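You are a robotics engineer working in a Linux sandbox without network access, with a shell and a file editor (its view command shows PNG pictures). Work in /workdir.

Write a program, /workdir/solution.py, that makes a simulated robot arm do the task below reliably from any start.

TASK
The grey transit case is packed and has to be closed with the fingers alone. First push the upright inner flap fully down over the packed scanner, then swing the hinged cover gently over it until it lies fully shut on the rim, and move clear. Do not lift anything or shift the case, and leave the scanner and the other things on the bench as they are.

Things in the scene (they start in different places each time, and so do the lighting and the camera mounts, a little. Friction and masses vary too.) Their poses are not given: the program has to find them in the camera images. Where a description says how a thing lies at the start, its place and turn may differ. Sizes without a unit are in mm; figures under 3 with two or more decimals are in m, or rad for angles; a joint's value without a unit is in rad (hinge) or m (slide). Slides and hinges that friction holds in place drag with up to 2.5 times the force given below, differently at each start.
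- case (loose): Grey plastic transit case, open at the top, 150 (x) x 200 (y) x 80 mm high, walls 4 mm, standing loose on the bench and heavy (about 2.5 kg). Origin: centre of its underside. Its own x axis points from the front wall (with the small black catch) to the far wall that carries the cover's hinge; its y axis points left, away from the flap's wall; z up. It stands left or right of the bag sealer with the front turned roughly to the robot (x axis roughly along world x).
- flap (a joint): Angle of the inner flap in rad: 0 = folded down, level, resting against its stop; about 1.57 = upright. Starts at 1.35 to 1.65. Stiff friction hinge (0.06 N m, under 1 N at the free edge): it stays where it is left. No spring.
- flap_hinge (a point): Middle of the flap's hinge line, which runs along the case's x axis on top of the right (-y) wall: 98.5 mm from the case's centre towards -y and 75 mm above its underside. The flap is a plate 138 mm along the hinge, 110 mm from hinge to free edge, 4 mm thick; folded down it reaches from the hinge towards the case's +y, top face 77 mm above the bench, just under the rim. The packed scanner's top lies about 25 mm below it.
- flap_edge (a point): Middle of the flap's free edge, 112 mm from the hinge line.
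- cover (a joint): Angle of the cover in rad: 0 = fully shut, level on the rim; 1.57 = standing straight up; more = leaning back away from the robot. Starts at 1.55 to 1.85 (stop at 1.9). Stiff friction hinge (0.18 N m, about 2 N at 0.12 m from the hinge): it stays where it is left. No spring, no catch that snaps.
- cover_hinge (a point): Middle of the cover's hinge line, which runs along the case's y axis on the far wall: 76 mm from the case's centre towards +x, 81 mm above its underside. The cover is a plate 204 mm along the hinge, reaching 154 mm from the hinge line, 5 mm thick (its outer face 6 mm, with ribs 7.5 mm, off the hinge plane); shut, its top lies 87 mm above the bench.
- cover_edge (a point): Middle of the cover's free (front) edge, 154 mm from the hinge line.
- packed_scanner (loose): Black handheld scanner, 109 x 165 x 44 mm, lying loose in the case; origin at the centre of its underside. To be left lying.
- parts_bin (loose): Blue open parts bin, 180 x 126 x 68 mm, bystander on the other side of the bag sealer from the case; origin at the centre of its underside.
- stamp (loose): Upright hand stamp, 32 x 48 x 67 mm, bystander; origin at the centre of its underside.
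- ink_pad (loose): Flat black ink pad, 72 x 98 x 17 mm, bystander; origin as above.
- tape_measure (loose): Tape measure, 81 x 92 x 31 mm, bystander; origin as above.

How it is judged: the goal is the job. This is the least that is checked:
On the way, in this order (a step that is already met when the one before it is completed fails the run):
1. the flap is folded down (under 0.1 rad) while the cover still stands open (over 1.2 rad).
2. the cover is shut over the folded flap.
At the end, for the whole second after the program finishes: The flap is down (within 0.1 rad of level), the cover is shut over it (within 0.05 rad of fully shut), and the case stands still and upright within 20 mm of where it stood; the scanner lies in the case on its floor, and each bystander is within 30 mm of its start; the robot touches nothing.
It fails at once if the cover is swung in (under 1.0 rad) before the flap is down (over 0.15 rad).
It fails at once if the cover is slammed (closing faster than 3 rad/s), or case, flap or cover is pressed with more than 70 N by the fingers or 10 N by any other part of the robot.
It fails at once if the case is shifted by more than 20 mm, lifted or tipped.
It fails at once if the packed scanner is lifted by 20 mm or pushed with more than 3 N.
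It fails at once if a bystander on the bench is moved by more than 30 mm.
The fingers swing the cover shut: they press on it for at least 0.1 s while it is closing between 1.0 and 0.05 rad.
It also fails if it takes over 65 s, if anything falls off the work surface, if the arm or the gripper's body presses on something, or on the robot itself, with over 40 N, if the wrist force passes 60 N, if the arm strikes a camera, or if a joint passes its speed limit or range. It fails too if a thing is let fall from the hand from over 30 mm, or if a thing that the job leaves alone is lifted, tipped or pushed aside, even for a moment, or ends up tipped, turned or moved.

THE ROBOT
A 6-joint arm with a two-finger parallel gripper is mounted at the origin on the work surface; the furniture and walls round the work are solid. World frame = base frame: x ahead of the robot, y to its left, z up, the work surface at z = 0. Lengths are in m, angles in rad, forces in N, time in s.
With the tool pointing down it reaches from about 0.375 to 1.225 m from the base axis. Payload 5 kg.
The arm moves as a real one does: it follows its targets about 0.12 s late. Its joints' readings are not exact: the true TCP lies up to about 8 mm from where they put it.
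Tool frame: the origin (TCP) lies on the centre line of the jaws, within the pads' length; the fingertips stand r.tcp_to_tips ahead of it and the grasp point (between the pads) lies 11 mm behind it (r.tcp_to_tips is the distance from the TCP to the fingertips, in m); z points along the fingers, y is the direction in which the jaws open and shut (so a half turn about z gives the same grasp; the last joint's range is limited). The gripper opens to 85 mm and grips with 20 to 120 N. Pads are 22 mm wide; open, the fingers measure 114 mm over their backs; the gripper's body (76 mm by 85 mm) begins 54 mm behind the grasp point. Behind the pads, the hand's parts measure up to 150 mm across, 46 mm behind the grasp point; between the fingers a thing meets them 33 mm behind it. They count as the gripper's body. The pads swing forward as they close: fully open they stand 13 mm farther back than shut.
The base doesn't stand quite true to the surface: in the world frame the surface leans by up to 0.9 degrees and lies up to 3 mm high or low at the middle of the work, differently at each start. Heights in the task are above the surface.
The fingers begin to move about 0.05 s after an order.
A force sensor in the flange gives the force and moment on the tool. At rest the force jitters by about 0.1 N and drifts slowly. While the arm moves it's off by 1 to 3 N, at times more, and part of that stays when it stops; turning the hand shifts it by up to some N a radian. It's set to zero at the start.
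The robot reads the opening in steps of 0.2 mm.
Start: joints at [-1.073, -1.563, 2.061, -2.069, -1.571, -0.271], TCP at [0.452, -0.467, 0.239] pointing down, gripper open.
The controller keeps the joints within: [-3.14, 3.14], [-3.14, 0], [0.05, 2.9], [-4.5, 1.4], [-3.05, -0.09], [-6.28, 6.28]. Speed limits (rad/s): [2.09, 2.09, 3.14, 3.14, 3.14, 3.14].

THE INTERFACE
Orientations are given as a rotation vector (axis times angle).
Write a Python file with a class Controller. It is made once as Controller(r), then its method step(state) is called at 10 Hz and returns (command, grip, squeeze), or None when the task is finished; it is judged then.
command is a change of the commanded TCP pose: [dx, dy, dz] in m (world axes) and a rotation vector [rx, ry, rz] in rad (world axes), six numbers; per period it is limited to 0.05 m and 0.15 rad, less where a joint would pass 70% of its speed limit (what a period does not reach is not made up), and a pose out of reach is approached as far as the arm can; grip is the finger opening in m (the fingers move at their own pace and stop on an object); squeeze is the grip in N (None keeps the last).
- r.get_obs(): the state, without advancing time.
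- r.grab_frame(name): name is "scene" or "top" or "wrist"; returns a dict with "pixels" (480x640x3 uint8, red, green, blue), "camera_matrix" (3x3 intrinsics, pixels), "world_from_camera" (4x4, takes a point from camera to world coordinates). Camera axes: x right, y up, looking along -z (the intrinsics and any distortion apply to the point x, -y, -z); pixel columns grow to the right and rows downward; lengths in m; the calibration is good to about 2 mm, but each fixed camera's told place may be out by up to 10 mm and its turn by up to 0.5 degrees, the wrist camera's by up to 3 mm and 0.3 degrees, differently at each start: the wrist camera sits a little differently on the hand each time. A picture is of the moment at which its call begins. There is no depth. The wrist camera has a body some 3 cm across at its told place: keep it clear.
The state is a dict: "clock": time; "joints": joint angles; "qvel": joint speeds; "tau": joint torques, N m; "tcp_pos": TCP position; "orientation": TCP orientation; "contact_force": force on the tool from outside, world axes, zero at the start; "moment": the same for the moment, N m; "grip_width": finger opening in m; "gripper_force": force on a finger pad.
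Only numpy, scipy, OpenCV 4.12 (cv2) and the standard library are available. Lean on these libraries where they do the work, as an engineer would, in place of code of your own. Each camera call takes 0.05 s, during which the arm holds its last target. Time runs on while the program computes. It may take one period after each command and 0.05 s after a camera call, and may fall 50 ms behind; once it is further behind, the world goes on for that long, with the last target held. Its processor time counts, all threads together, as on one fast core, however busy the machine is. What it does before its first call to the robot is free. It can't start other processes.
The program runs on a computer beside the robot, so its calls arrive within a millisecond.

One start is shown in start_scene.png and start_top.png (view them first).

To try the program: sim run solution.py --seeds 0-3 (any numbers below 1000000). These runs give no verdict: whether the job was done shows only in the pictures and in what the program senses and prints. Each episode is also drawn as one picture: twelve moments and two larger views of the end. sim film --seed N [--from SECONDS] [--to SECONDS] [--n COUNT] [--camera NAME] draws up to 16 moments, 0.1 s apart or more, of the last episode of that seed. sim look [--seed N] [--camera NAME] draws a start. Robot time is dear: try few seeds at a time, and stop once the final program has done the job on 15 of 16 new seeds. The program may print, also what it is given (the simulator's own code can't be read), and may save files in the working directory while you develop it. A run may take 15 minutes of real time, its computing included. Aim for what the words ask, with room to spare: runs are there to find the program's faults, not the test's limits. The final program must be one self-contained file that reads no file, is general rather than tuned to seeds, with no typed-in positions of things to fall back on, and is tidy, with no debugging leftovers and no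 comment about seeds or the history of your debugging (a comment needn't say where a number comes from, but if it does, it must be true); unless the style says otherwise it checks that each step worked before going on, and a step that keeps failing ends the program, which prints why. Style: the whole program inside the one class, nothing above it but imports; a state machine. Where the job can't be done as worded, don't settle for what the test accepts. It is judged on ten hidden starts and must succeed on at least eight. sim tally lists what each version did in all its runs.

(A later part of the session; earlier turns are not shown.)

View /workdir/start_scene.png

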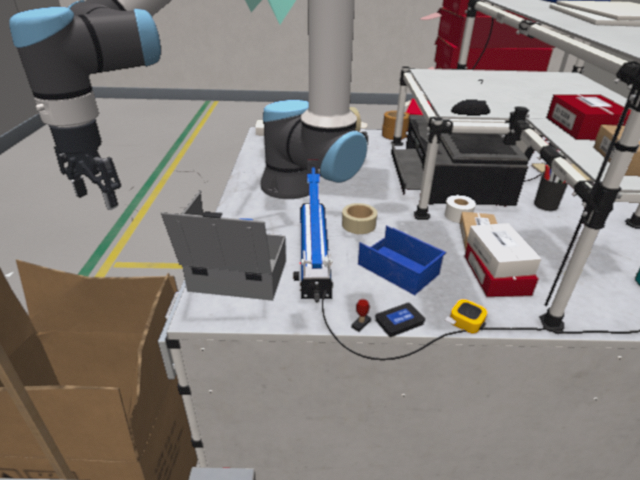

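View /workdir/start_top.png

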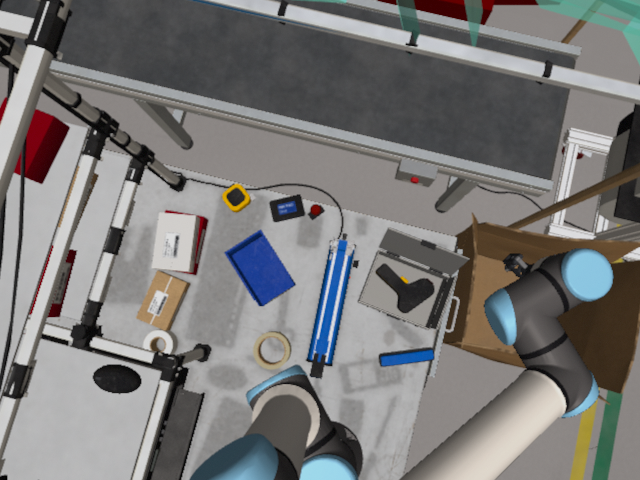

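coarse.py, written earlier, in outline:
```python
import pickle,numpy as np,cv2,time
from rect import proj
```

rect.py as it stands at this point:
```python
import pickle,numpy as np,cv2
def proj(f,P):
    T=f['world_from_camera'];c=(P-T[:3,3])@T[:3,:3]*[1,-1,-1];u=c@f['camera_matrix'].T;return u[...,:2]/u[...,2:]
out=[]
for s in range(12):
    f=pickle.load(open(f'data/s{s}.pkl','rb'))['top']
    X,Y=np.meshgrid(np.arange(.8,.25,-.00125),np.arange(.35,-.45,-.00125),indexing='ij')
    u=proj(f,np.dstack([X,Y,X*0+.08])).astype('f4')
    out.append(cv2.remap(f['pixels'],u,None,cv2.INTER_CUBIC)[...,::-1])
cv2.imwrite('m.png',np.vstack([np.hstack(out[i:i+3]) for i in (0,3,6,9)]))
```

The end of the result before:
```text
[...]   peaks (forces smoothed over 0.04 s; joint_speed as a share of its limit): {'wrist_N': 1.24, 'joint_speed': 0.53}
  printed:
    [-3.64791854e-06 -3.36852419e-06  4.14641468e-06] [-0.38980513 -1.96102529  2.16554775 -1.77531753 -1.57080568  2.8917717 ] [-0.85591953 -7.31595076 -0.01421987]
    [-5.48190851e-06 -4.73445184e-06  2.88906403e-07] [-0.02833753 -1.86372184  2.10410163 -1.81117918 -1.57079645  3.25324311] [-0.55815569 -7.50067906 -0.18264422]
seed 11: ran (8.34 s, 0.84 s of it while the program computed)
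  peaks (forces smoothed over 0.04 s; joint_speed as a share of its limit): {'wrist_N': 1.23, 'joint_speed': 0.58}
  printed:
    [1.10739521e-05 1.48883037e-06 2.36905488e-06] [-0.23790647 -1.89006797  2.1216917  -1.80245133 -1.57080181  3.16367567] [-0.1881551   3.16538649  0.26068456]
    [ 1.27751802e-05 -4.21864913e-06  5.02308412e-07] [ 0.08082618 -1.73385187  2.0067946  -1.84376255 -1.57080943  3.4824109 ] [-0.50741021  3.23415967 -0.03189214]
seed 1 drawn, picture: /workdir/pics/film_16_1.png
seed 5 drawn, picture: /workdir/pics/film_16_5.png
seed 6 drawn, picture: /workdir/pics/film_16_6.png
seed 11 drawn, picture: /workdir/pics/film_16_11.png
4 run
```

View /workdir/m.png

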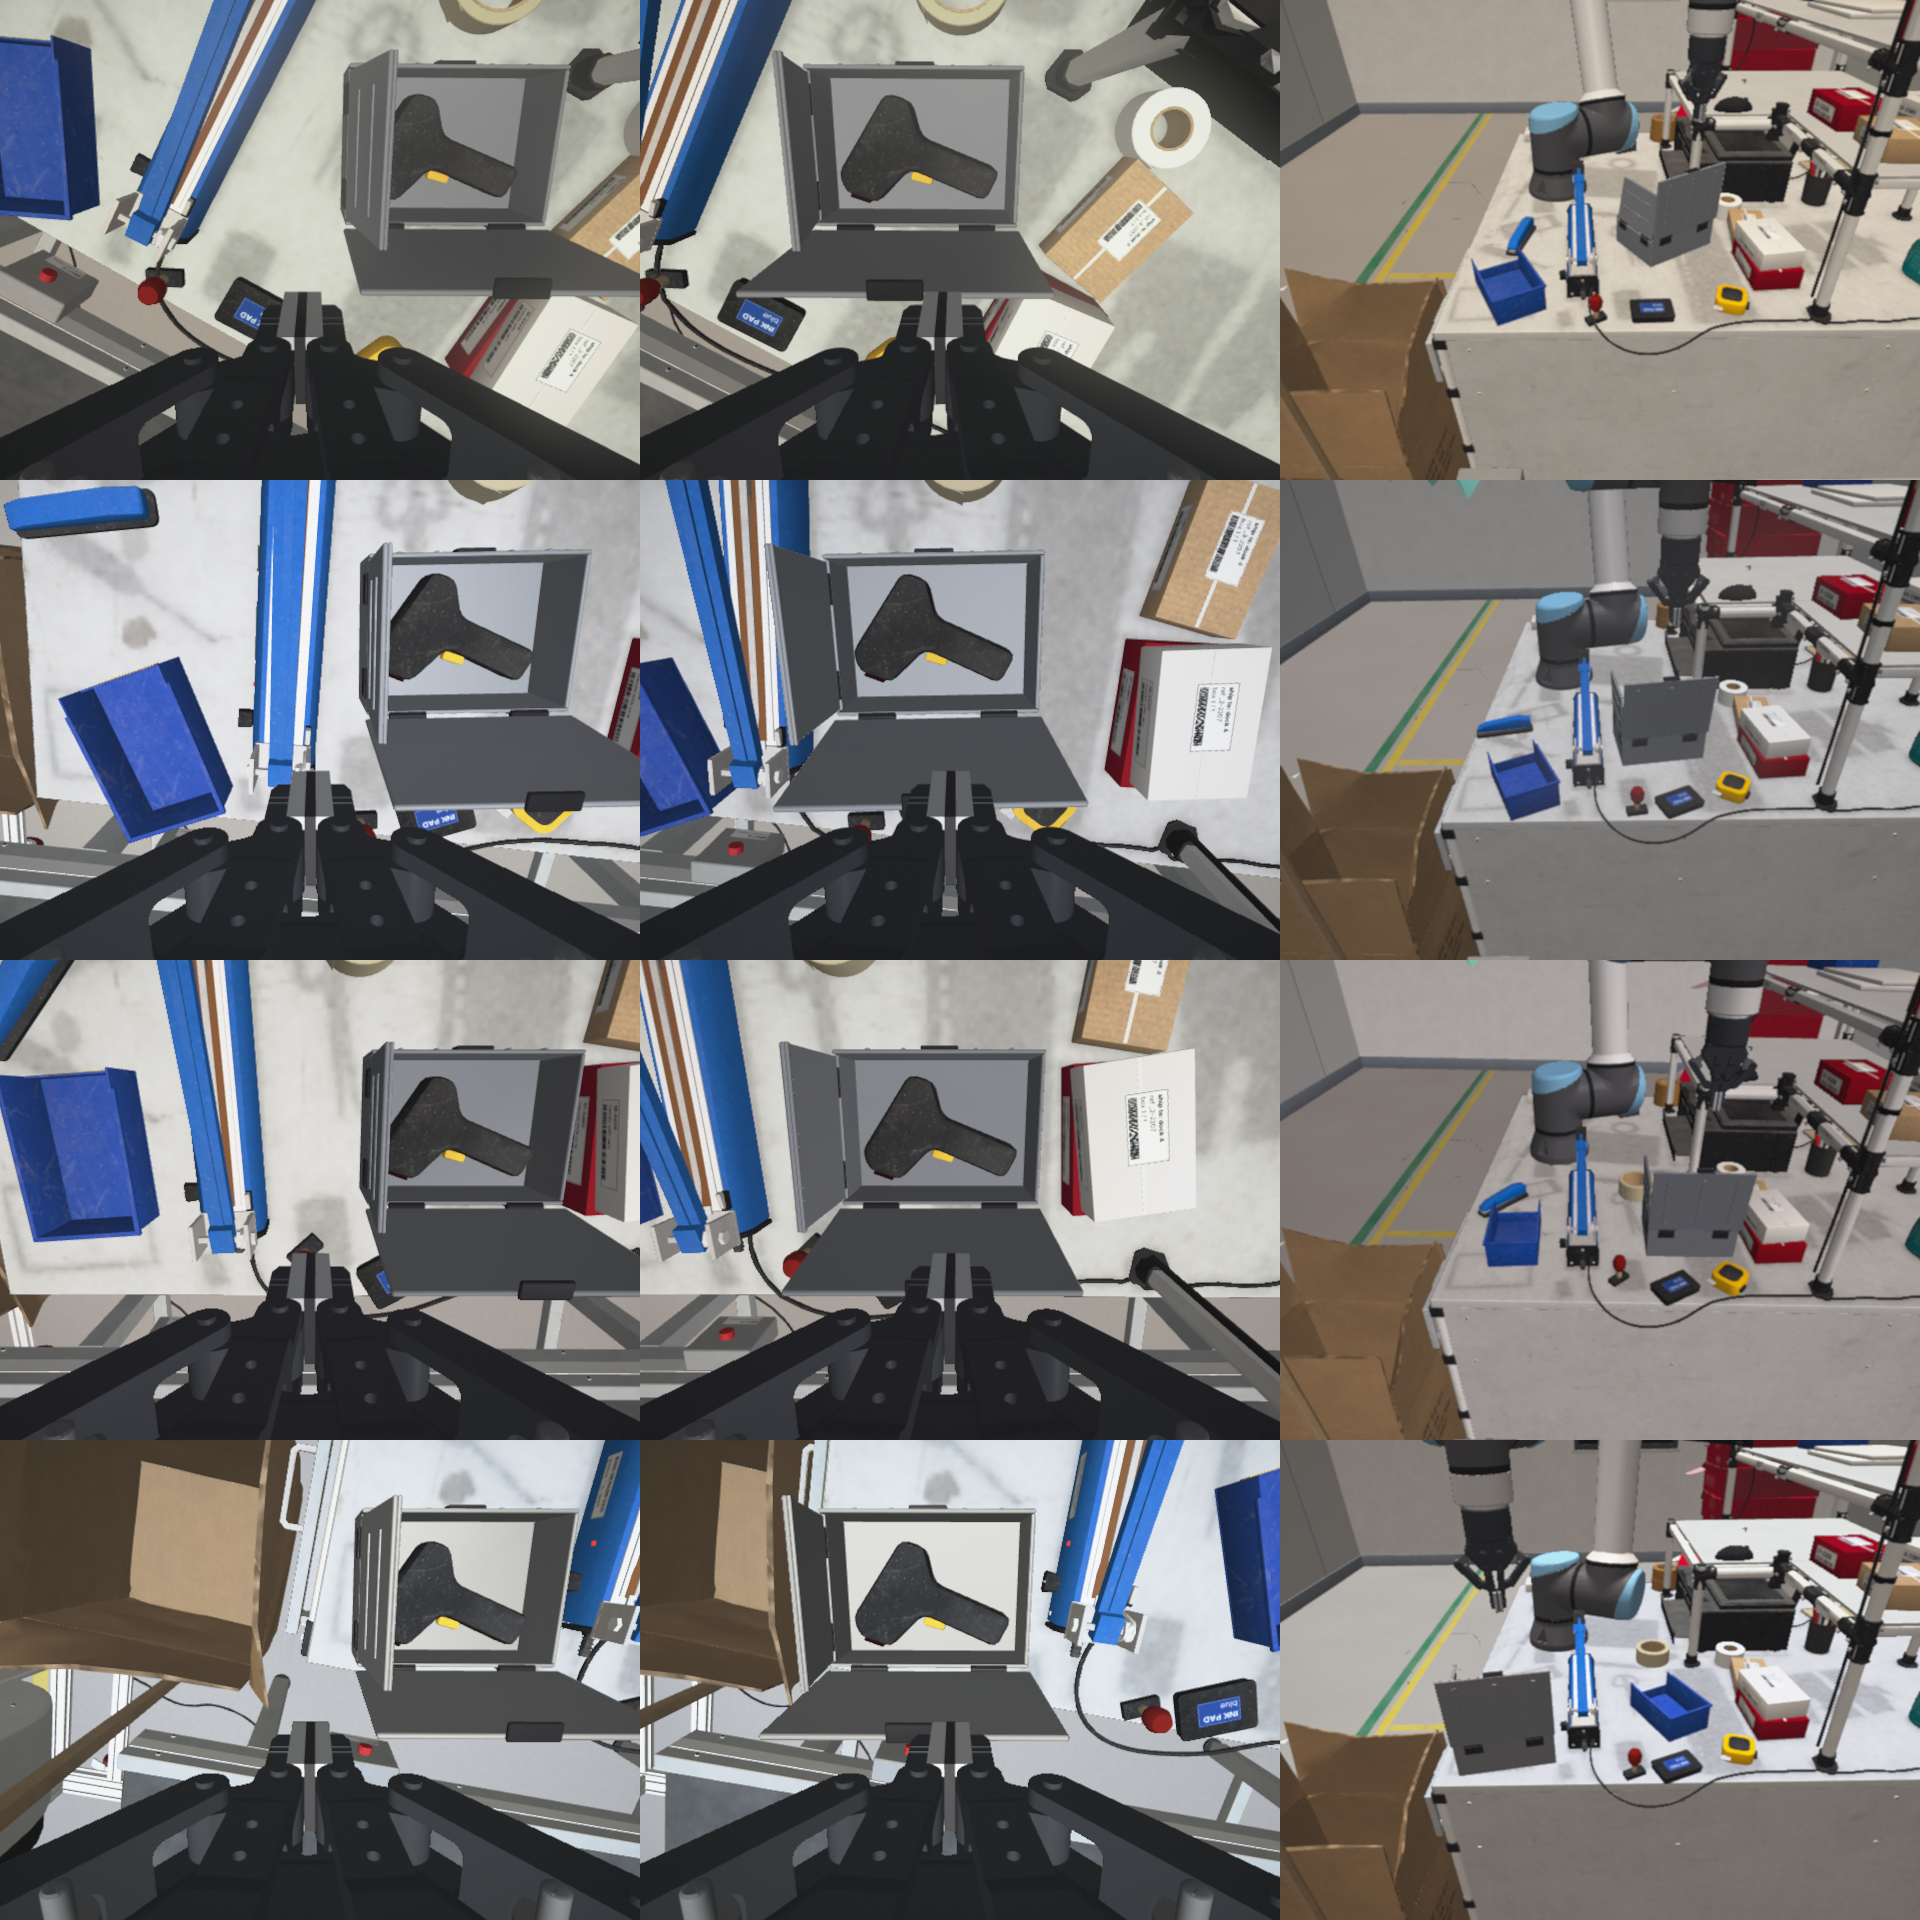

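```bash
cd /workdir; python3 - <<'E'
import pickle,glob,numpy as np,cv2
from coarse import proj
d=pickle.load(open('data/s6.pkl','rb'))
w=pickle.load(open(sorted(glob.glob('data/w_*'))[1],'rb'))
a=cv2.resize(d['top']['pixels'][200:400,230:430,::-1],None,fx=4,fy=4,interpolation=cv2.INTER_CUBIC)
b=cv2.resize(d['scene']['pixels'][140:340,230:430,::-1],None,fx=4,fy=4,interpolation=cv2.INTER_CUBIC)
c=cv2.resize(w['V'][1]['pixels'][50:350,100:500,::-1],None,fx=4,fy=4,interpolation=cv2.INTER_CUBIC)
cv2.imwrite('m.png',np.vstack([np.hstack([a,b]),c]))
E
```

View /workdir/m.png

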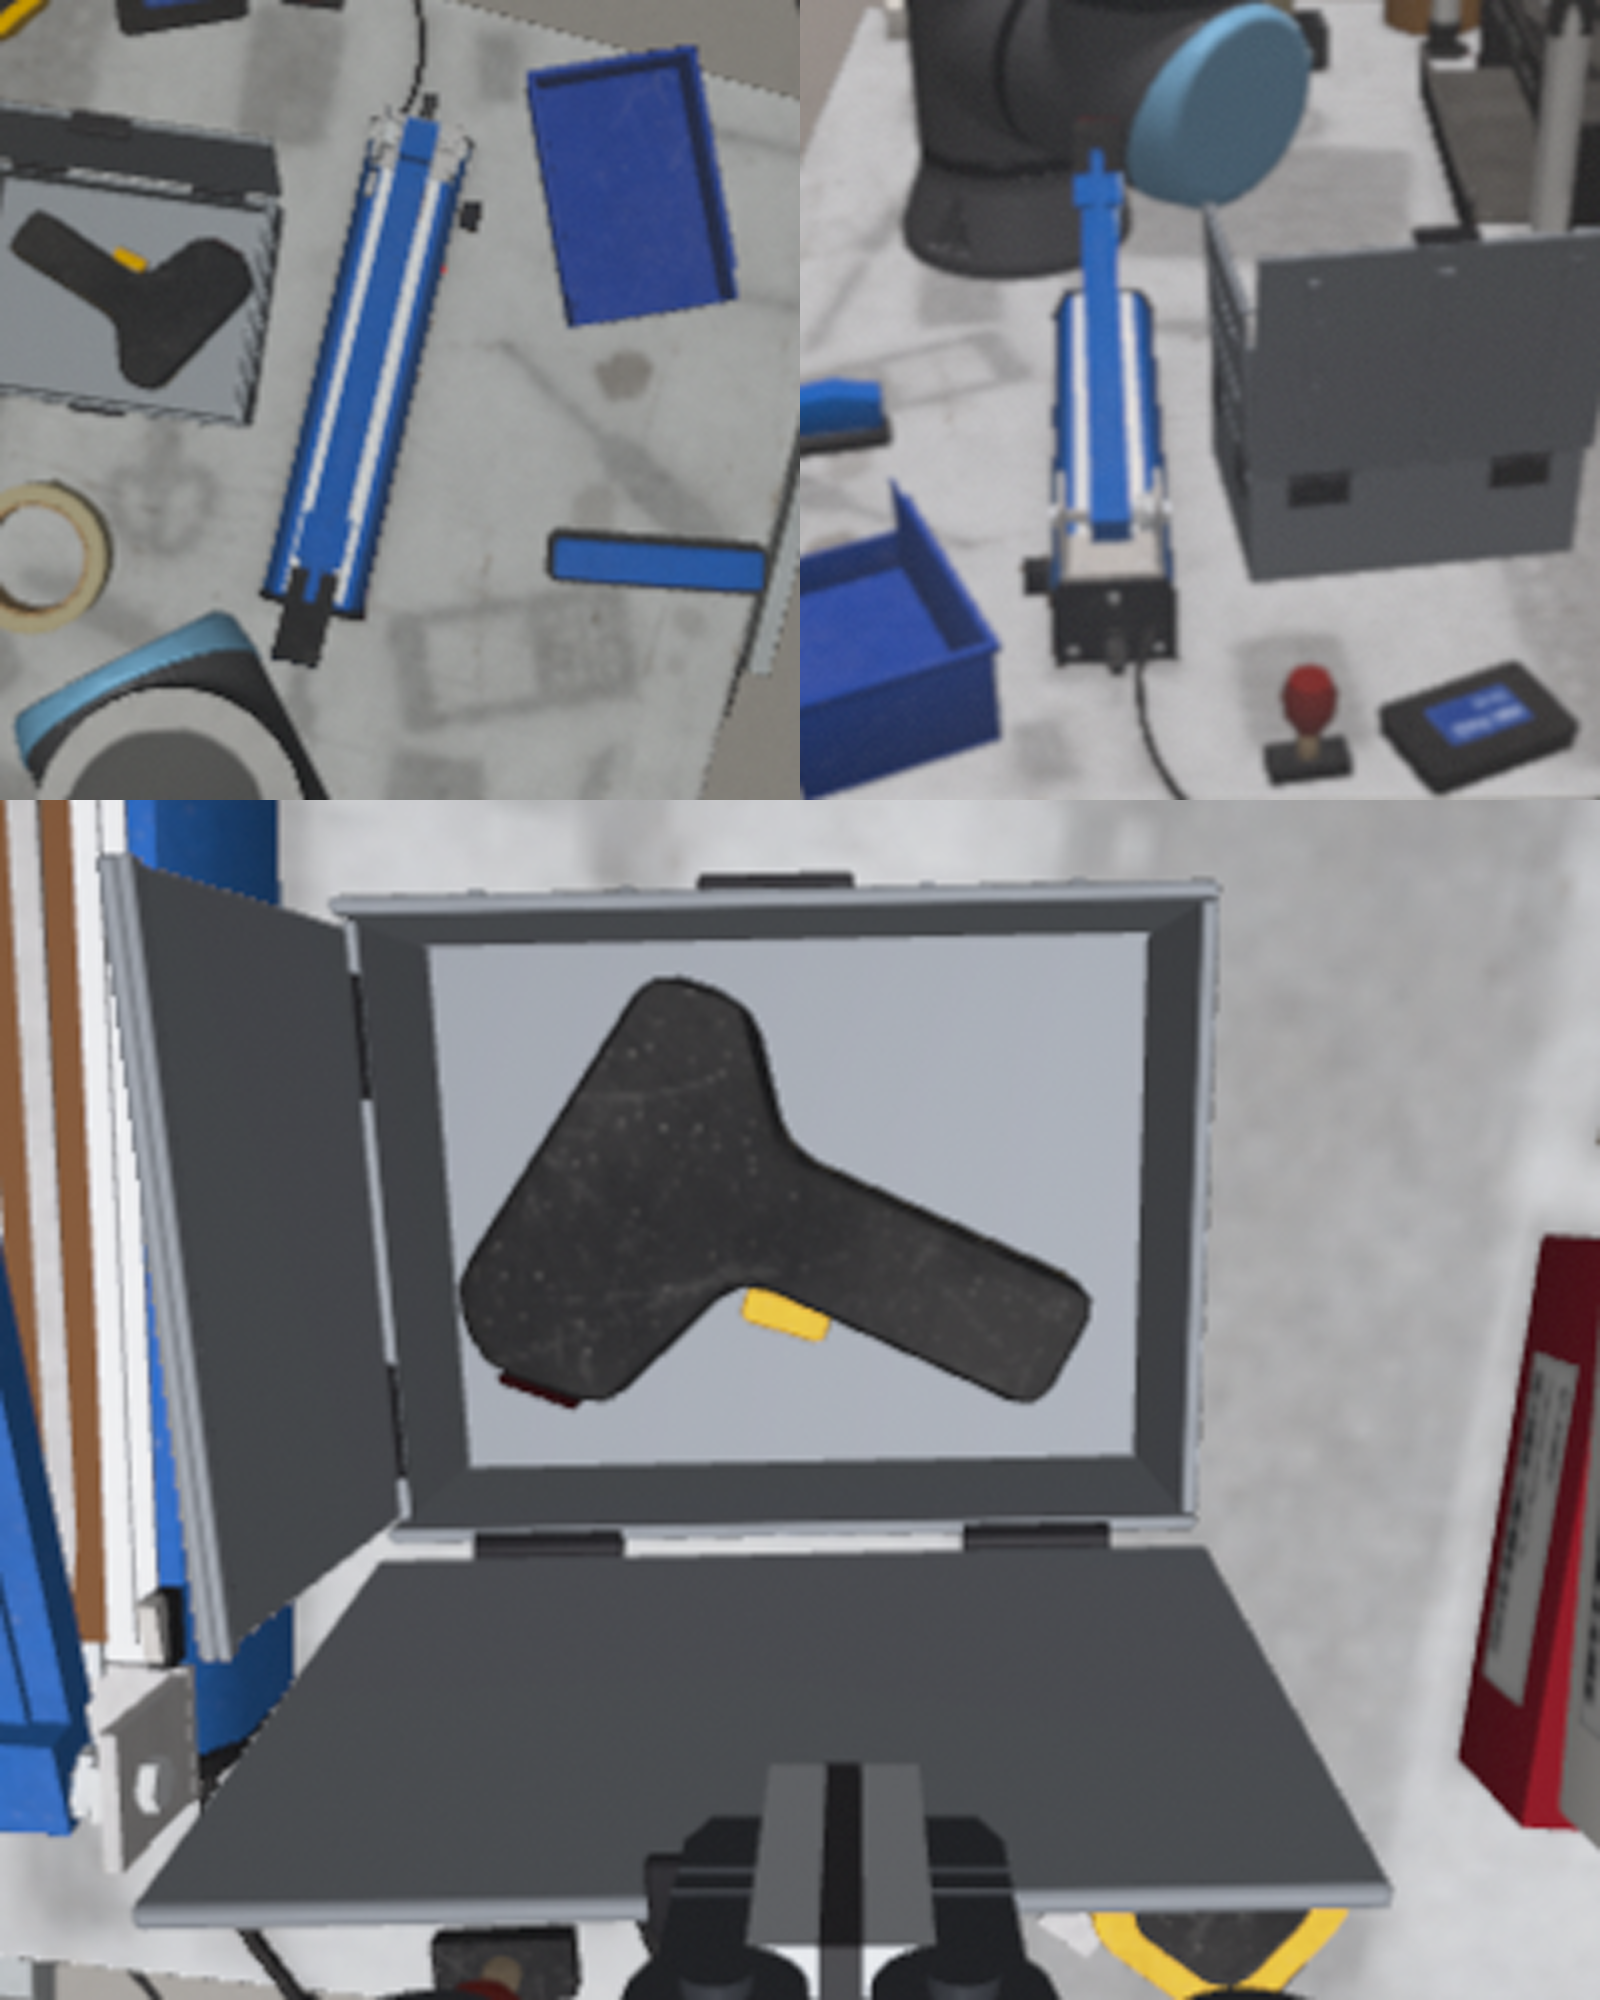

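```bash
cd /workdir; sed -i '/^out=\[\]/,$d' rect.py; python3 - <<'E'
import pickle,glob,numpy as np,cv2
from rect import proj
from scipy.optimize import least_squares
from scipy.spatial.transform import Rotation as R
d=pickle.load(open('data/s6.pkl','rb'))
for a,b in(((318,545),(1098,185)),((297,660),(1096,118)),((421,122),(1112,520))):
    a=np.array(a)/4+[230,200];b=(np.array(b)-[800,0])/4+[230,140]
    r=least_squares(lambda p:np.r_[proj(d['top'],p)-a,proj(d['scene'],p)-b],[.4,0,.1]);print(r.x,r.fun)
for f in sorted(glob.glob('data/w_*')):
    w=pickle.load(open(f,'rb'));st=w['st'];Q=R.from_rotvec(st['orientation'])
    print(Q.inv().apply(w['V'][1]['world_from_camera'][:3,3]-st['tcp_pos']),proj(w['V'][1],st['tcp_pos']+Q.apply([[.011,-.0075,.008],[.011,.0075,.008]])).round(1).tolist(),w['V'][1]['camera_matrix'][[0,0,1],[0,2,2]])
E
```

```text
[0.29923718 0.00517226 0.17465367] [-0.35823281 -0.08049511 -0.38984898  0.02198594]
[0.23335083 0.01677562 0.19300128] [-1.06837809 -0.23925306 -1.23381327  0.06922986]
[ 0.5676312  -0.05019727  0.1042935 ] [-0.94720097 -0.21011284 -0.79547926  0.04400212]
[ 0.06687024  0.00211539 -0.13571552] [[288.1, 282.6], [328.3, 282.6]] [411.32026211 314.1885557  239.80747813]
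[ 0.06687181  0.0021191  -0.13570804] [[288.1, 282.6], [328.3, 282.6]] [411.32026211 314.1885557  239.80747813]
[ 0.06686842  0.00212526 -0.13570531] [[288.1, 282.6], [328.3, 282.6]] [411.32026211 314.1885557  239.80747813]
[ 0.06686924  0.00212068 -0.13571039] [[288.1, 282.6], [328.3, 282.6]] [411.32026211 314.1885557  239.80747813]
```

```bash
cd /workdir; cat > solution.py <<'E'
from collections import deque
from types import SimpleNamespace

import cv2
import numpy as np
from scipy.ndimage import map_coordinates
from scipy.optimize import least_squares
from scipy.spatial.transform import Rotation


class Controller:
    """Closes the transit case with the shut fingertips: flap first, then cover.

    A state machine. Each state is a method that checks the last motion, queues
    the next one and returns the state to enter once that motion has run out:

        find -> measure -> approach -> descend -> swing -> land -> press
             -> retreat -> inspect -> approach (next plate, or retry) or the end

    The hand points down throughout, its camera on the side away from the cover.
    Lengths are in m, angles in rad, forces in N and times in s.
    """

    PERIOD = 0.1
    SETTLE_STEPS = 4
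    SQUEEZE = 40.0
    MAX_TRIES = 3
    LAST_START = 50.0                # no later stroke would end within the time limit
    UP = np.array([0.0, 0.0, 1.0])

    # The case, in its own frame.
    HALF_SIZE = np.array([0.075, 0.100])
    WALL = 0.004
    RIM = 0.080

    # pivot: point of the hinge line that the fingers circle; along: where the shut
    # plate points; face: its outer face's offset from the hinge; widest: its widest
    # start angle; radius: where it is pushed; tip: fingertips' half size along the push.
    FLAP = SimpleNamespace(
        name="flap", pivot=np.array([-0.015, -0.0985, 0.075]), along=np.array([0.0, 1.0, 0.0]),
        length=0.112, face=0.002, widest=1.65, radius=0.094, tip=0.0075, height_tolerance=0.007)
    COVER = SimpleNamespace(
        name="cover", pivot=np.array([0.076, 0.0, 0.081]), along=np.array([-1.0, 0.0, 0.0]),
        length=0.154, face=0.006, widest=1.90, radius=0.134, tip=0.011, height_tolerance=0.004)

    # Vision.
    VIEWS = ((0.06, 0.02, 0.34), (0.04, 0.0, 0.37), (0.08, 0.04, 0.37))  # TCP, case frame
    MIN_MATCH = 0.7
    MIN_SUPPORT = 0.6

    # Motion and touch.
    TRAVEL_HEIGHT = 0.29
    TRAVEL_SPEED = 0.2
    DESCENT_SPEED = 0.06
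    TURN_RATE = 0.8
    SWING_RATE = 0.4
    CREEP_SPEED = 0.004
    STAND_OFF = 0.013                # gap behind the plate as the fingers come down
    SEARCH = 0.008                   # the stop is felt for this far above and below
    PRESS_FORCE = 7.0
    BLOCKED_FORCE = 14.0

    def __init__(self, r):
        self.r = r
        self.obs = r.get_obs()
        self.state = self.find
        self.commands = deque()
        self.position = self.turn = None      # TCP pose after the queued commands
        self.start_from_here()
        self.case = None                      # origin and rotation vector
        self.plate = self.FLAP
        self.tare = np.zeros(3)
        self.guarded = False
        self.fault = None
        self.failures = 0

    def step(self, state):
        self.obs = state
        if self.guarded and np.linalg.norm(self.force()) > self.BLOCKED_FORCE:
            self.start_from_here()
            self.fault = f"the fingers were blocked at the {self.plate.name}"
            self.state = self.retreat
        while not self.commands:
            if self.state is None:
                return None
            self.state = self.state()
        return self.commands.popleft(), 0.0, self.SQUEEZE

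    # ---------------------------------------------------------------- states

    def find(self):
        """Find the case roughly from above and take the wrist camera there."""
        self.case, match = self.search_bench(self.r.grab_frame("top"))
        if match < self.MIN_MATCH:
            self.settle()
            return self.retry(self.find, "the top camera shows no open case")
        self.failures = 0
        self.rise()
        self.move_to_view(0)
        return self.measure

    def measure(self):
        """Fix the case's pose with the wrist camera, which shares the arm's errors."""
        case, support = self.fit_case(self.r.grab_frame("wrist"), self.case)
        if support < self.MIN_SUPPORT:
            self.move_to_view(self.failures + 1)
            return self.retry(self.measure, "the case's edges do not fit the wrist picture")
        self.case, self.failures = case, 0
        return self.approach

    def approach(self):
        """Move above a spot that is behind the plate however far open it stands."""
        if self.obs["clock"] > self.LAST_START:
            print(f"Stopping: no time left to close the {self.plate.name}.")
            return None
        self.start_from_here()
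        above = np.append(self.on_arc(self.start_angle())[:2], self.TRAVEL_HEIGHT)
        self.move(above, self.TRAVEL_SPEED, self.hand_turn())
        self.settle()
        return self.descend

    def descend(self):
        """Lower the fingertips behind the plate's free edge."""
        if not self.arrived() or self.obs["grip_width"] > 0.003:
            self.fault = f"the shut fingers did not get above the {self.plate.name}"
            return self.retreat
        self.tare, self.guarded = np.array(self.obs["contact_force"]), True
        self.move(self.on_arc(self.start_angle()), self.DESCENT_SPEED)
        self.settle()
        return self.swing

    def swing(self):
        """Circle the hinge, pushing the plate until it is just short of its stop."""
        if not self.arrived():
            self.fault = f"the fingers did not get behind the {self.plate.name}"
            return self.retreat
        start, end = self.start_angle(), self.SEARCH / self.plate.radius
        for share in self.ease((start - end) / self.SWING_RATE):
            self.queue(self.on_arc(start + share * (end - start)), self.turn)
        self.settle()
        return self.land

    def land(self):
        """Take out the offset that the swing has left in the force sensor."""
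        self.tare, self.guarded = np.array(self.obs["contact_force"]), False
        return self.press

    def press(self):
        """Creep down until the plate meets its stop, which must be at the shut height."""
        height = self.obs["tcp_pos"][2] - self.on_arc(0.0)[2]
        if self.force()[2] < self.PRESS_FORCE:
            if height > -self.SEARCH and self.arrived():
                self.queue(self.position - self.UP * self.CREEP_SPEED * self.PERIOD, self.turn)
                return self.press
            self.fault = f"the fingers felt no stop under the {self.plate.name}"
        elif abs(height) > self.plate.height_tolerance:
            self.fault = f"the {self.plate.name} stopped {1000 * height:+.0f} mm from shut"
        else:
            self.case[2] += height            # touch gives the height better than sight
        return self.retreat

    def retreat(self):
        """Lift straight off and go back to where the case can be seen."""
        self.guarded = False
        self.start_from_here()
        self.rise()
        self.move_to_view(0)
        return self.inspect

    def inspect(self):
        """See that the plate has stayed down, then go on, retry or finish."""
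        fault, self.fault = self.fault, None
        if fault is None and not self.looks_shut(self.r.grab_frame("wrist")):
            fault = f"the {self.plate.name} does not look shut"
        if fault:
            return self.retry(self.approach, fault)
        if self.plate is self.COVER:
            print("The case is closed.")
            return None
        self.plate, self.failures = self.COVER, 0
        return self.approach

    def retry(self, state, why):
        self.failures += 1
        if self.failures >= self.MAX_TRIES:
            print(f"Stopping: {why}.")
            return None
        print(f"Trying again: {why}.")
        return state

    # -------------------------------------------------------------- geometry

    @staticmethod
    def to_world(case, points):
        return Rotation.from_rotvec(case[3:]).apply(points) + case[:3]

    def hand_turn(self):
        """Fingers down, jaws along the case's y axis, camera towards its front."""
        return Rotation.from_euler("yz", [np.pi, self.case[5]])

    def start_angle(self):
        plate = self.plate
        return np.arccos((plate.length * np.cos(plate.widest) - self.STAND_OFF) / plate.radius)

    def on_arc(self, angle):
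        """TCP position that puts the fingertips' leading edge on the plate at this angle."""
        plate = self.plate
        radial = np.cos(angle) * plate.along + np.sin(angle) * self.UP
        normal = np.cos(angle) * self.UP - np.sin(angle) * plate.along
        contact = plate.pivot + plate.radius * radial + plate.face * normal
        tips = self.to_world(self.case, contact - plate.tip * plate.along)
        return tips + self.r.tcp_to_tips * self.UP

    # ---------------------------------------------------------------- motion

    def force(self):
        return self.obs["contact_force"] - self.tare

    def arrived(self):
        return np.linalg.norm(self.obs["tcp_pos"] - self.position) < 0.005

    def start_from_here(self):
        self.commands.clear()
        self.position = np.array(self.obs["tcp_pos"])
        self.turn = Rotation.from_rotvec(self.obs["orientation"])

    def queue(self, position, turn):
        self.commands.append(np.r_[position - self.position, (turn * self.turn.inv()).as_rotvec()])
        self.position, self.turn = position, turn

    def settle(self):
        for _ in range(self.SETTLE_STEPS):
            self.queue(self.position, self.turn)

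    def ease(self, duration):
        """The share of a motion done after each period, starting and ending at rest."""
        steps = max(int(np.ceil(duration / self.PERIOD)), 6)
        return (1 - np.cos(np.pi * np.arange(1, steps + 1) / steps)) / 2

    def move(self, goal, speed, turn=None):
        start, start_turn = self.position, self.turn
        spin = np.zeros(3) if turn is None else (turn * start_turn.inv()).as_rotvec()
        duration = max(np.linalg.norm(goal - start) / speed, np.linalg.norm(spin) / self.TURN_RATE)
        for share in self.ease(duration):
            self.queue(start + share * (goal - start),
                       Rotation.from_rotvec(share * spin) * start_turn)

    def rise(self):
        self.move(np.append(self.position[:2], self.TRAVEL_HEIGHT), self.TRAVEL_SPEED)

    def move_to_view(self, index):
        view = self.to_world(self.case, self.VIEWS[index % len(self.VIEWS)])
        self.move(view, self.TRAVEL_SPEED, self.hand_turn())
        self.settle()

    # ---------------------------------------------------------------- vision

    @staticmethod
    def project(frame, points):
        pose = frame["world_from_camera"]
        rays = ((points - pose[:3, 3]) @ pose[:3, :3] * [1, -1, -1]) @ frame["camera_matrix"].T
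        return rays[..., :2] / rays[..., 2:]

    @staticmethod
    def brightness(frame):
        """Log brightness, so that contrasts depend little on the lighting."""
        return np.log(frame["pixels"].max(axis=2).astype(np.float32) + 10)

    @staticmethod
    def sample(image, pixels):
        return map_coordinates(image, [pixels[..., 1], pixels[..., 0]], order=1, mode="nearest")

    def search_bench(self, frame):
        """Best match (pose, score up to 1) for a rim round a black thing, in a plan view."""
        cell, reach = 0.003, 45
        x, y = np.meshgrid(np.arange(0.2, 0.9, cell), np.arange(-0.6, 0.6, cell))
        plane = np.dstack([x, y, np.full_like(x, self.RIM)])
        plan = self.sample(self.brightness(frame), self.project(frame, plane))
        slope = np.dstack([cv2.Sobel(plan, -1, *order, scale=1 / 8) for order in ((1, 0), (0, 1))])
        black = np.clip((cv2.blur(plan, (81, 81)) - cv2.blur(plan, (17, 17))) / 0.4, 0, 1)
        matches = []
        for yaw in np.arange(-0.8, 0.8, 0.03):
            axes = Rotation.from_euler("z", yaw).as_matrix()[:2, :2].T
            halves = axes * self.HALF_SIZE[:, None] / cell
            sides = 1.0
            for across, along in ((0, 1), (1, 0)):
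                edge = np.clip((abs(slope @ axes[across]) - abs(slope @ axes[along])) / 0.06, 0, 1)
                edge = cv2.dilate(edge.astype(np.float32), np.ones((2, 2)))
                for middle in (reach + halves[across], reach - halves[across]):
                    ends = np.rint([middle - halves[along], middle + halves[along]]).astype(int)
                    line = cv2.line(np.zeros((2 * reach + 1,) * 2, np.float32), *ends, 1.0)
                    sides = sides * cv2.filter2D(edge, -1, line / line.sum()).clip(0)
            score = sides ** 0.25 * black
            best = score.argmax()
            matches.append((np.array([x.flat[best], y.flat[best], 0, 0, 0, yaw]), score.max()))
        return max(matches, key=lambda match: match[1])

    def wall_edges(self):
        """Points on the inner walls' top and bottom edges, and the way to the lighter side.

        Rim and floor face the light, so they are lighter than the walls between
        them. The top edge that carries the flap is left out.
        """
        inside = np.append(self.HALF_SIZE - self.WALL, 0.0)
        points, lighter = [], []
        for out in np.array([[1, 0, 0], [-1, 0, 0], [0, 1, 0], [0, -1, 0]]):
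            side = inside * (out + np.outer(np.linspace(-0.92, 0.92, 24), np.cross(self.UP, out)))
            levels = [(self.WALL, -out)] + ([(self.RIM, out)] if out[1] >= 0 else [])
            for height, direction in levels:
                points.extend(side + height * self.UP)
                lighter.extend([direction] * len(side))
        return np.array(points), np.array(lighter)

    def image_edges(self, frame, case, points, lighter):
        """Pixels of points on level edges, and the edges' unit normals in the picture."""
        pixels = self.project(frame, self.to_world(case, points))
        ahead = points + 0.001 * np.cross(self.UP, lighter)
        normals = (self.project(frame, self.to_world(case, ahead)) - pixels)[:, ::-1] * [-1, 1]
        return pixels, normals / np.linalg.norm(normals, axis=1, keepdims=True)

    def align_case(self, frame, rough):
        """The pose near a rough one at which most wall edges show the right contrast."""
        image = self.brightness(frame)
        points, lighter = self.wall_edges()
        steps = np.arange(-0.034, 0.035, 0.002)
        shifts = np.array([(dx, dy, 0.0) for dx in steps for dy in steps])
        matches = []
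        for yaw in np.arange(-0.1, 0.11, 0.02):
            case = rough + [0, 0, 0, 0, 0, yaw]
            _, normals = self.image_edges(frame, case, points, lighter)
            pixels = self.project(frame, self.to_world(case, points) + shifts[:, None])
            light, dark = (self.sample(image, pixels + side * normals) for side in (2.5, -2.5))
            score = np.clip(light - dark, 0, 0.15).mean(axis=1)
            case[:3] += shifts[score.argmax()]
            matches.append((case, score.max()))
        return max(matches, key=lambda match: match[1])[0]

    def fit_case(self, frame, rough):
        """Fit the open case's pose to a picture; also gives the share of edge points that agree."""
        image = cv2.GaussianBlur(frame["pixels"].mean(axis=2, dtype=np.float32), None, 0.7)
        points, lighter = self.wall_edges()
        case = self.align_case(frame, rough)
        for reach in (4.0, 2.5, 2.0):
            pixels, normals = self.image_edges(frame, case, points, lighter)
            trials = pixels + np.linspace(-reach, reach, 41)[:, None, None] * normals
            contrast = self.sample(image, trials + normals) - self.sample(image, trials - normals)
            found = trials[contrast.argmax(axis=0), np.arange(len(points))]
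            seen = contrast.max(axis=0) > 4

            def misses(pose):
                error = self.project(frame, self.to_world(pose, points)) - found
                return (error * normals).sum(axis=1)[seen]

            def cost(pose):
                lean = Rotation.from_rotvec(pose[3:]).apply(self.UP)[:2]
                return np.r_[misses(pose), lean / 0.02]

            case = least_squares(cost, case, loss="soft_l1", f_scale=0.5, x_scale=0.01).x
        return case, np.sum(abs(misses(case)) < 1.0) / len(points)

    def looks_shut(self, frame):
        return True
E
cat > fit_test.py <<'E'
import pickle,glob,numpy as np,cv2,time
from solution import Controller as C
from scipy.spatial.transform import Rotation as R
c=C.__new__(C);T=[]
np.set_printoptions(precision=4,suppress=True)
for f in sorted(glob.glob('data/w_*')):
    w=pickle.load(open(f,'rb'));x,y,a=w['c'];fr=w['V'][1];t=time.process_time()
    p,s=c.fit_case(fr,np.array([x,y,0,0,0,a]));print(np.array(w['c']),p,s,time.process_time()-t)
    P,L=c.wall_edges();u,n=c.image_edges(fr,p,P,L)
    im=cv2.resize(fr['pixels'][...,::-1],None,fx=3,fy=3,interpolation=cv2.INTER_CUBIC)
    for q,m in zip(u*3+1,n): cv2.line(im,np.rint(q).astype(int),np.rint(q+8*m).astype(int),(0,0,255))
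    T.append(im[100:800,400:1300])
cv2.imwrite('m.png',np.vstack([np.hstack(T[:2]),np.hstack(T[2:])]))
E
python3 fit_test.py
```

View /workdir/m.png

```text
[0.399 0.219 0.31 ] [ 0.407   0.2055  0.0093  0.0003 -0.0024  0.3029] 0.9761904761904762 0.211133884
[ 0.45   0.147 -0.14 ] [ 0.4605  0.1501  0.0137  0.0019 -0.0015 -0.1216] 0.9523809523809523 0.20661081799999992
[ 0.501  0.213 -0.26 ] [ 0.5271  0.2143  0.0019 -0.0064 -0.019  -0.26  ] 1.0 0.19859953900000016
[ 0.507 -0.213 -0.08 ] [ 0.5128 -0.2162  0.0037  0.0092 -0.009  -0.0828] 0.9642857142857143 0.19584424600000006
```

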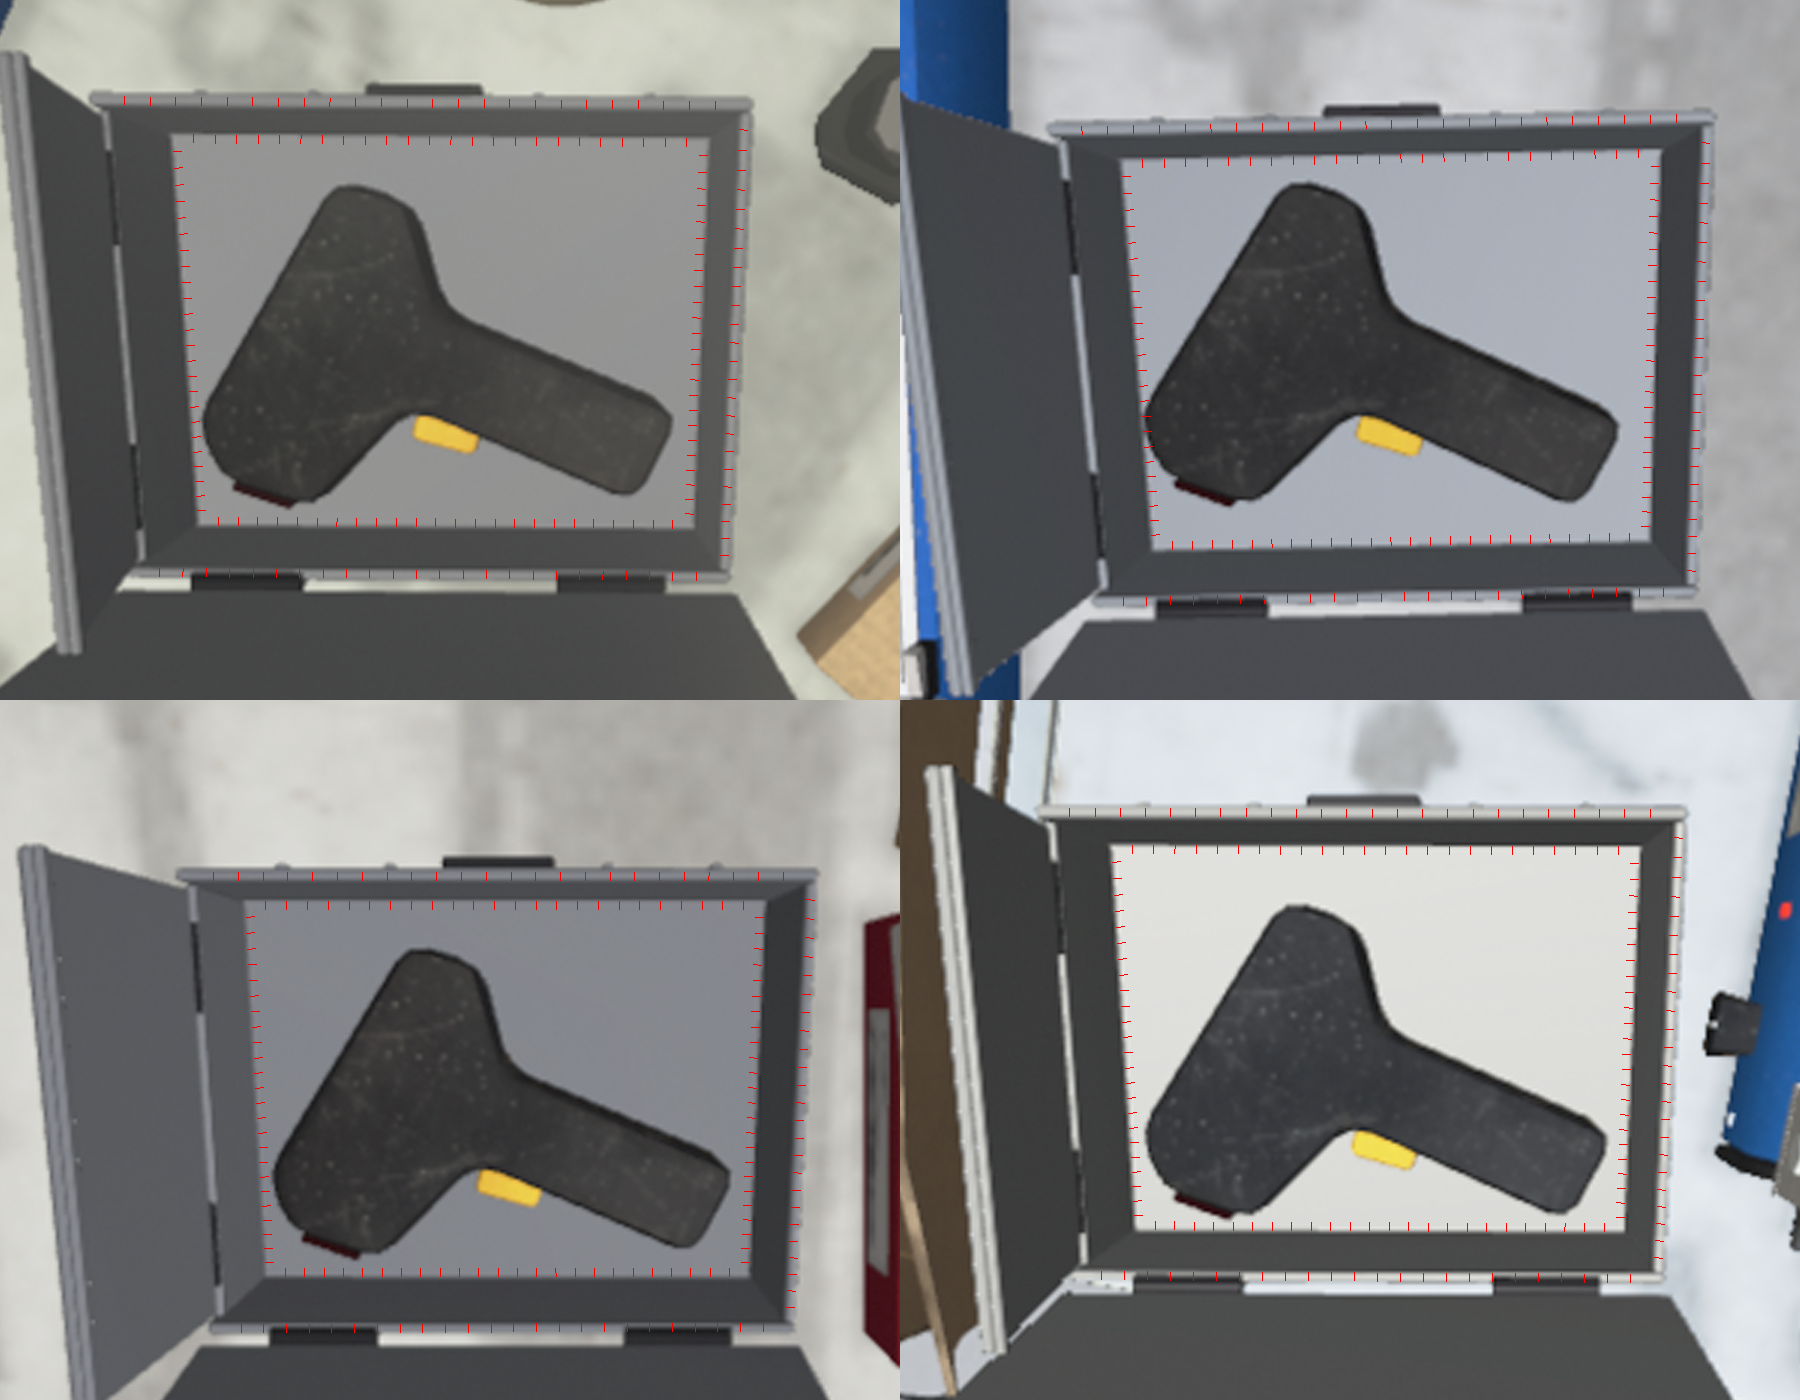

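```bash
cd /workdir; cat > t2.py <<'E'
import pickle,glob,numpy as np,cv2,time
from solution import Controller as C
from scipy.optimize import least_squares
c=C.__new__(C)
np.set_printoptions(precision=4,suppress=True,linewidth=150)
for f in sorted(glob.glob('data/w_*')):
    w=pickle.load(open(f,'rb'));x,y,a=w['c'];fr=w['V'][1]
    p,s=c.fit_case(fr,np.array([x,y,0,0,0,a]));P,L=c.wall_edges();D=[]
    for k,fr in enumerate(w['V']):
        im=cv2.GaussianBlur(fr["pixels"].mean(axis=2, dtype=np.float32), None, 0.7)
        u,n=c.image_edges(fr,p,P,L);tr=u+np.linspace(-3,3,61)[:,None,None]*n
        con=c.sample(im,tr+n)-c.sample(im,tr-n);wt=np.clip(con-.6*con.max(0),0,None)+1e-9;fo=(tr*wt[...,None]).sum(0)/wt.sum(0)[:,None]
        ok=(con.max(0)>6)&((P[:,1]>-.03)|(k==1));D.append((fr,fo,n,ok))
        print(np.median(((fo-u)*n).sum(1).reshape(7,-1),1))
    def cost(q):
        Q=P.copy();Q[P[:,2]<.01,2]=q[6];Q[P[:,2]>.01]+=L[P[:,2]>.01]*q[7]
        return np.concatenate([((c.project(fr,c.to_world(q[:6],Q))-fo)*n).sum(1)[ok] for fr,fo,n,ok in D])
    r=least_squares(cost,np.r_[p,.004,0],loss='soft_l1',f_scale=.3,x_scale=.01);print(p,'\n',r.x,np.median(abs(r.fun)))
E
python3 t2.py
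sed -i 's/np.arange(-0.034, 0.035, 0.002)/np.arange(-0.04, 0.041, 0.002)/' solution.py
cat > dbg_tail.py <<'E'

import pickle
_B=Controller
class Controller(_B):
    def __init__(s,r):
        s.log=[];s.frames=[];s.last=None
        class P:
            tcp_to_tips=r.tcp_to_tips
            def get_obs(_): return r.get_obs()
            def grab_frame(_,n):
                f=r.grab_frame(n);s.frames.append((n,s.state.__name__,s.plate.name,None if s.case is None else s.case.copy(),f));return f
        super().__init__(P())
    def fit_case(s,f,c):
        o=super().fit_case(f,c);print('rough',c[[0,1,5]].round(3),'fit',o[0].round(4),round(o[1],2));return o
    def press(s):
        h=s.obs["tcp_pos"][2]-s.on_arc(0.)[2];o=super().press()
        if o.__name__!='press': print(s.plate.name,'touch %.1f mm at t=%.1f'%(h*1e3,s.obs['clock']),s.force().round(1),'max guarded %.1f'%max(l[5] for l in s.log))
        return o
    def step(s,st):
        o=super().step(st)
        s.log.append((st['clock'],s.state and s.state.__name__,st['tcp_pos'],st['contact_force'],st['grip_width'],np.linalg.norm(s.force())*s.guarded))
        if o is None:
            k='%.3f_%.3f'%tuple(s.case[:2]);print('key',k)
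            pickle.dump(dict(log=s.log,frames=s.frames,case=s.case,scene=s.r.grab_frame('scene')),open(f'/workdir/data/r_{k}.pkl','wb'))
        return o
E
cat solution.py dbg_tail.py > dbg.py; sim run dbg.py --seeds 6
```

```text
[ 1.1029 -1.2649 -1.2504  0.8977  1.817  -2.6162 -0.3603]
[-0.0671 -0.108  -0.2324 -0.1044 -0.1884  0.1148 -0.2048]
[ 0.407   0.2055  0.0093  0.0003 -0.0024  0.3029] 
 [ 0.4067  0.2051  0.0046 -0.0128 -0.0027  0.3063  0.0072  0.0004] 0.32039845682719725
[ 0.7282 -1.2621 -0.7533  0.6105  2.3125 -2.8643  2.8474]
[-0.1704 -0.2131 -0.0226 -0.1851 -0.1502  0.0712 -0.156 ]
[ 0.4605  0.1501  0.0137  0.0019 -0.0015 -0.1216] 
 [ 0.4602  0.1498  0.0088 -0.0158  0.0002 -0.1204  0.0071  0.0004] 0.2540392306237069
[-0.2784  0.2311 -0.2266 -0.0562  1.1862 -2.4069  2.8049]
[-0.2578  0.3005 -0.1933  0.1076 -0.2031  0.0838 -0.1779]
[ 0.5271  0.2143  0.0019 -0.0064 -0.019  -0.26  ] 
 [ 0.5272  0.2141 -0.0034 -0.0128 -0.0128 -0.2597  0.0095  0.001 ] 0.23515803101503702
[ 0.4873 -0.8391 -0.3662 -0.072   1.2845 -2.5645  1.2965]
[-0.1213 -0.2502 -0.0861 -0.4154 -0.1478  0.0346 -0.1502]
[ 0.5128 -0.2162  0.0037  0.0092 -0.009  -0.0828] 
 [ 0.5127 -0.2164 -0.0013 -0.002  -0.0062 -0.0819  0.0082  0.0004] 0.15165698038878547
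seed 6: stopped at 31.59 s: the program stopped with an error, or used up its computing time (31.59 s, 1.04 s of it while the program computed)
  peaks (forces smoothed over 0.04 s; joint_speed as a share of its limit): {'wrist_N': 21.57, 'joint_speed': 0.56}
  printed:
    Traceback (most recent call last):
      File "/workdir/dbg.py", line 386, in step
        pickle.dump(dict(log=s.log,frames=s.frames,case=s.case,scene=s.r.grab_frame('scene')),open(f'/workdir/data/r_{k}.pkl','wb'))
                                                                     ~~~~~~~~~~~~~~^^^^^^^^^
      File "/workdir/dbg.py", line 373, in grab_frame
        f=r.grab_frame(n);s.frames.append((n,s.state.__name__,s.plate.name,None if s.case is None else s.case.copy(),f));return f
                                             ^^^^^^^^^^^^^^^^
    AttributeError: 'NoneType' object has no attribute '__name__'. Did you mean: '__ne__'?
    rough [ 0.455  0.147 -0.08 ] fit [ 0.4606  0.1501  0.0134  0.0006 -0.0021 -0.1215] 0.98
    flap touch -5.7 mm at t=17.2 [-6.5  0.6 13.3] max guarded 2.3
    cover touch 0.6 mm at t=29.4 [-9.7 -0.4 16.4] max guarded 3.2
    The case is closed.
    key 0.461_0.150
seed 6 drawn, picture: /workdir/pics/film_17_6.png
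1 run
```

View /workdir/pics/film_17_6.png

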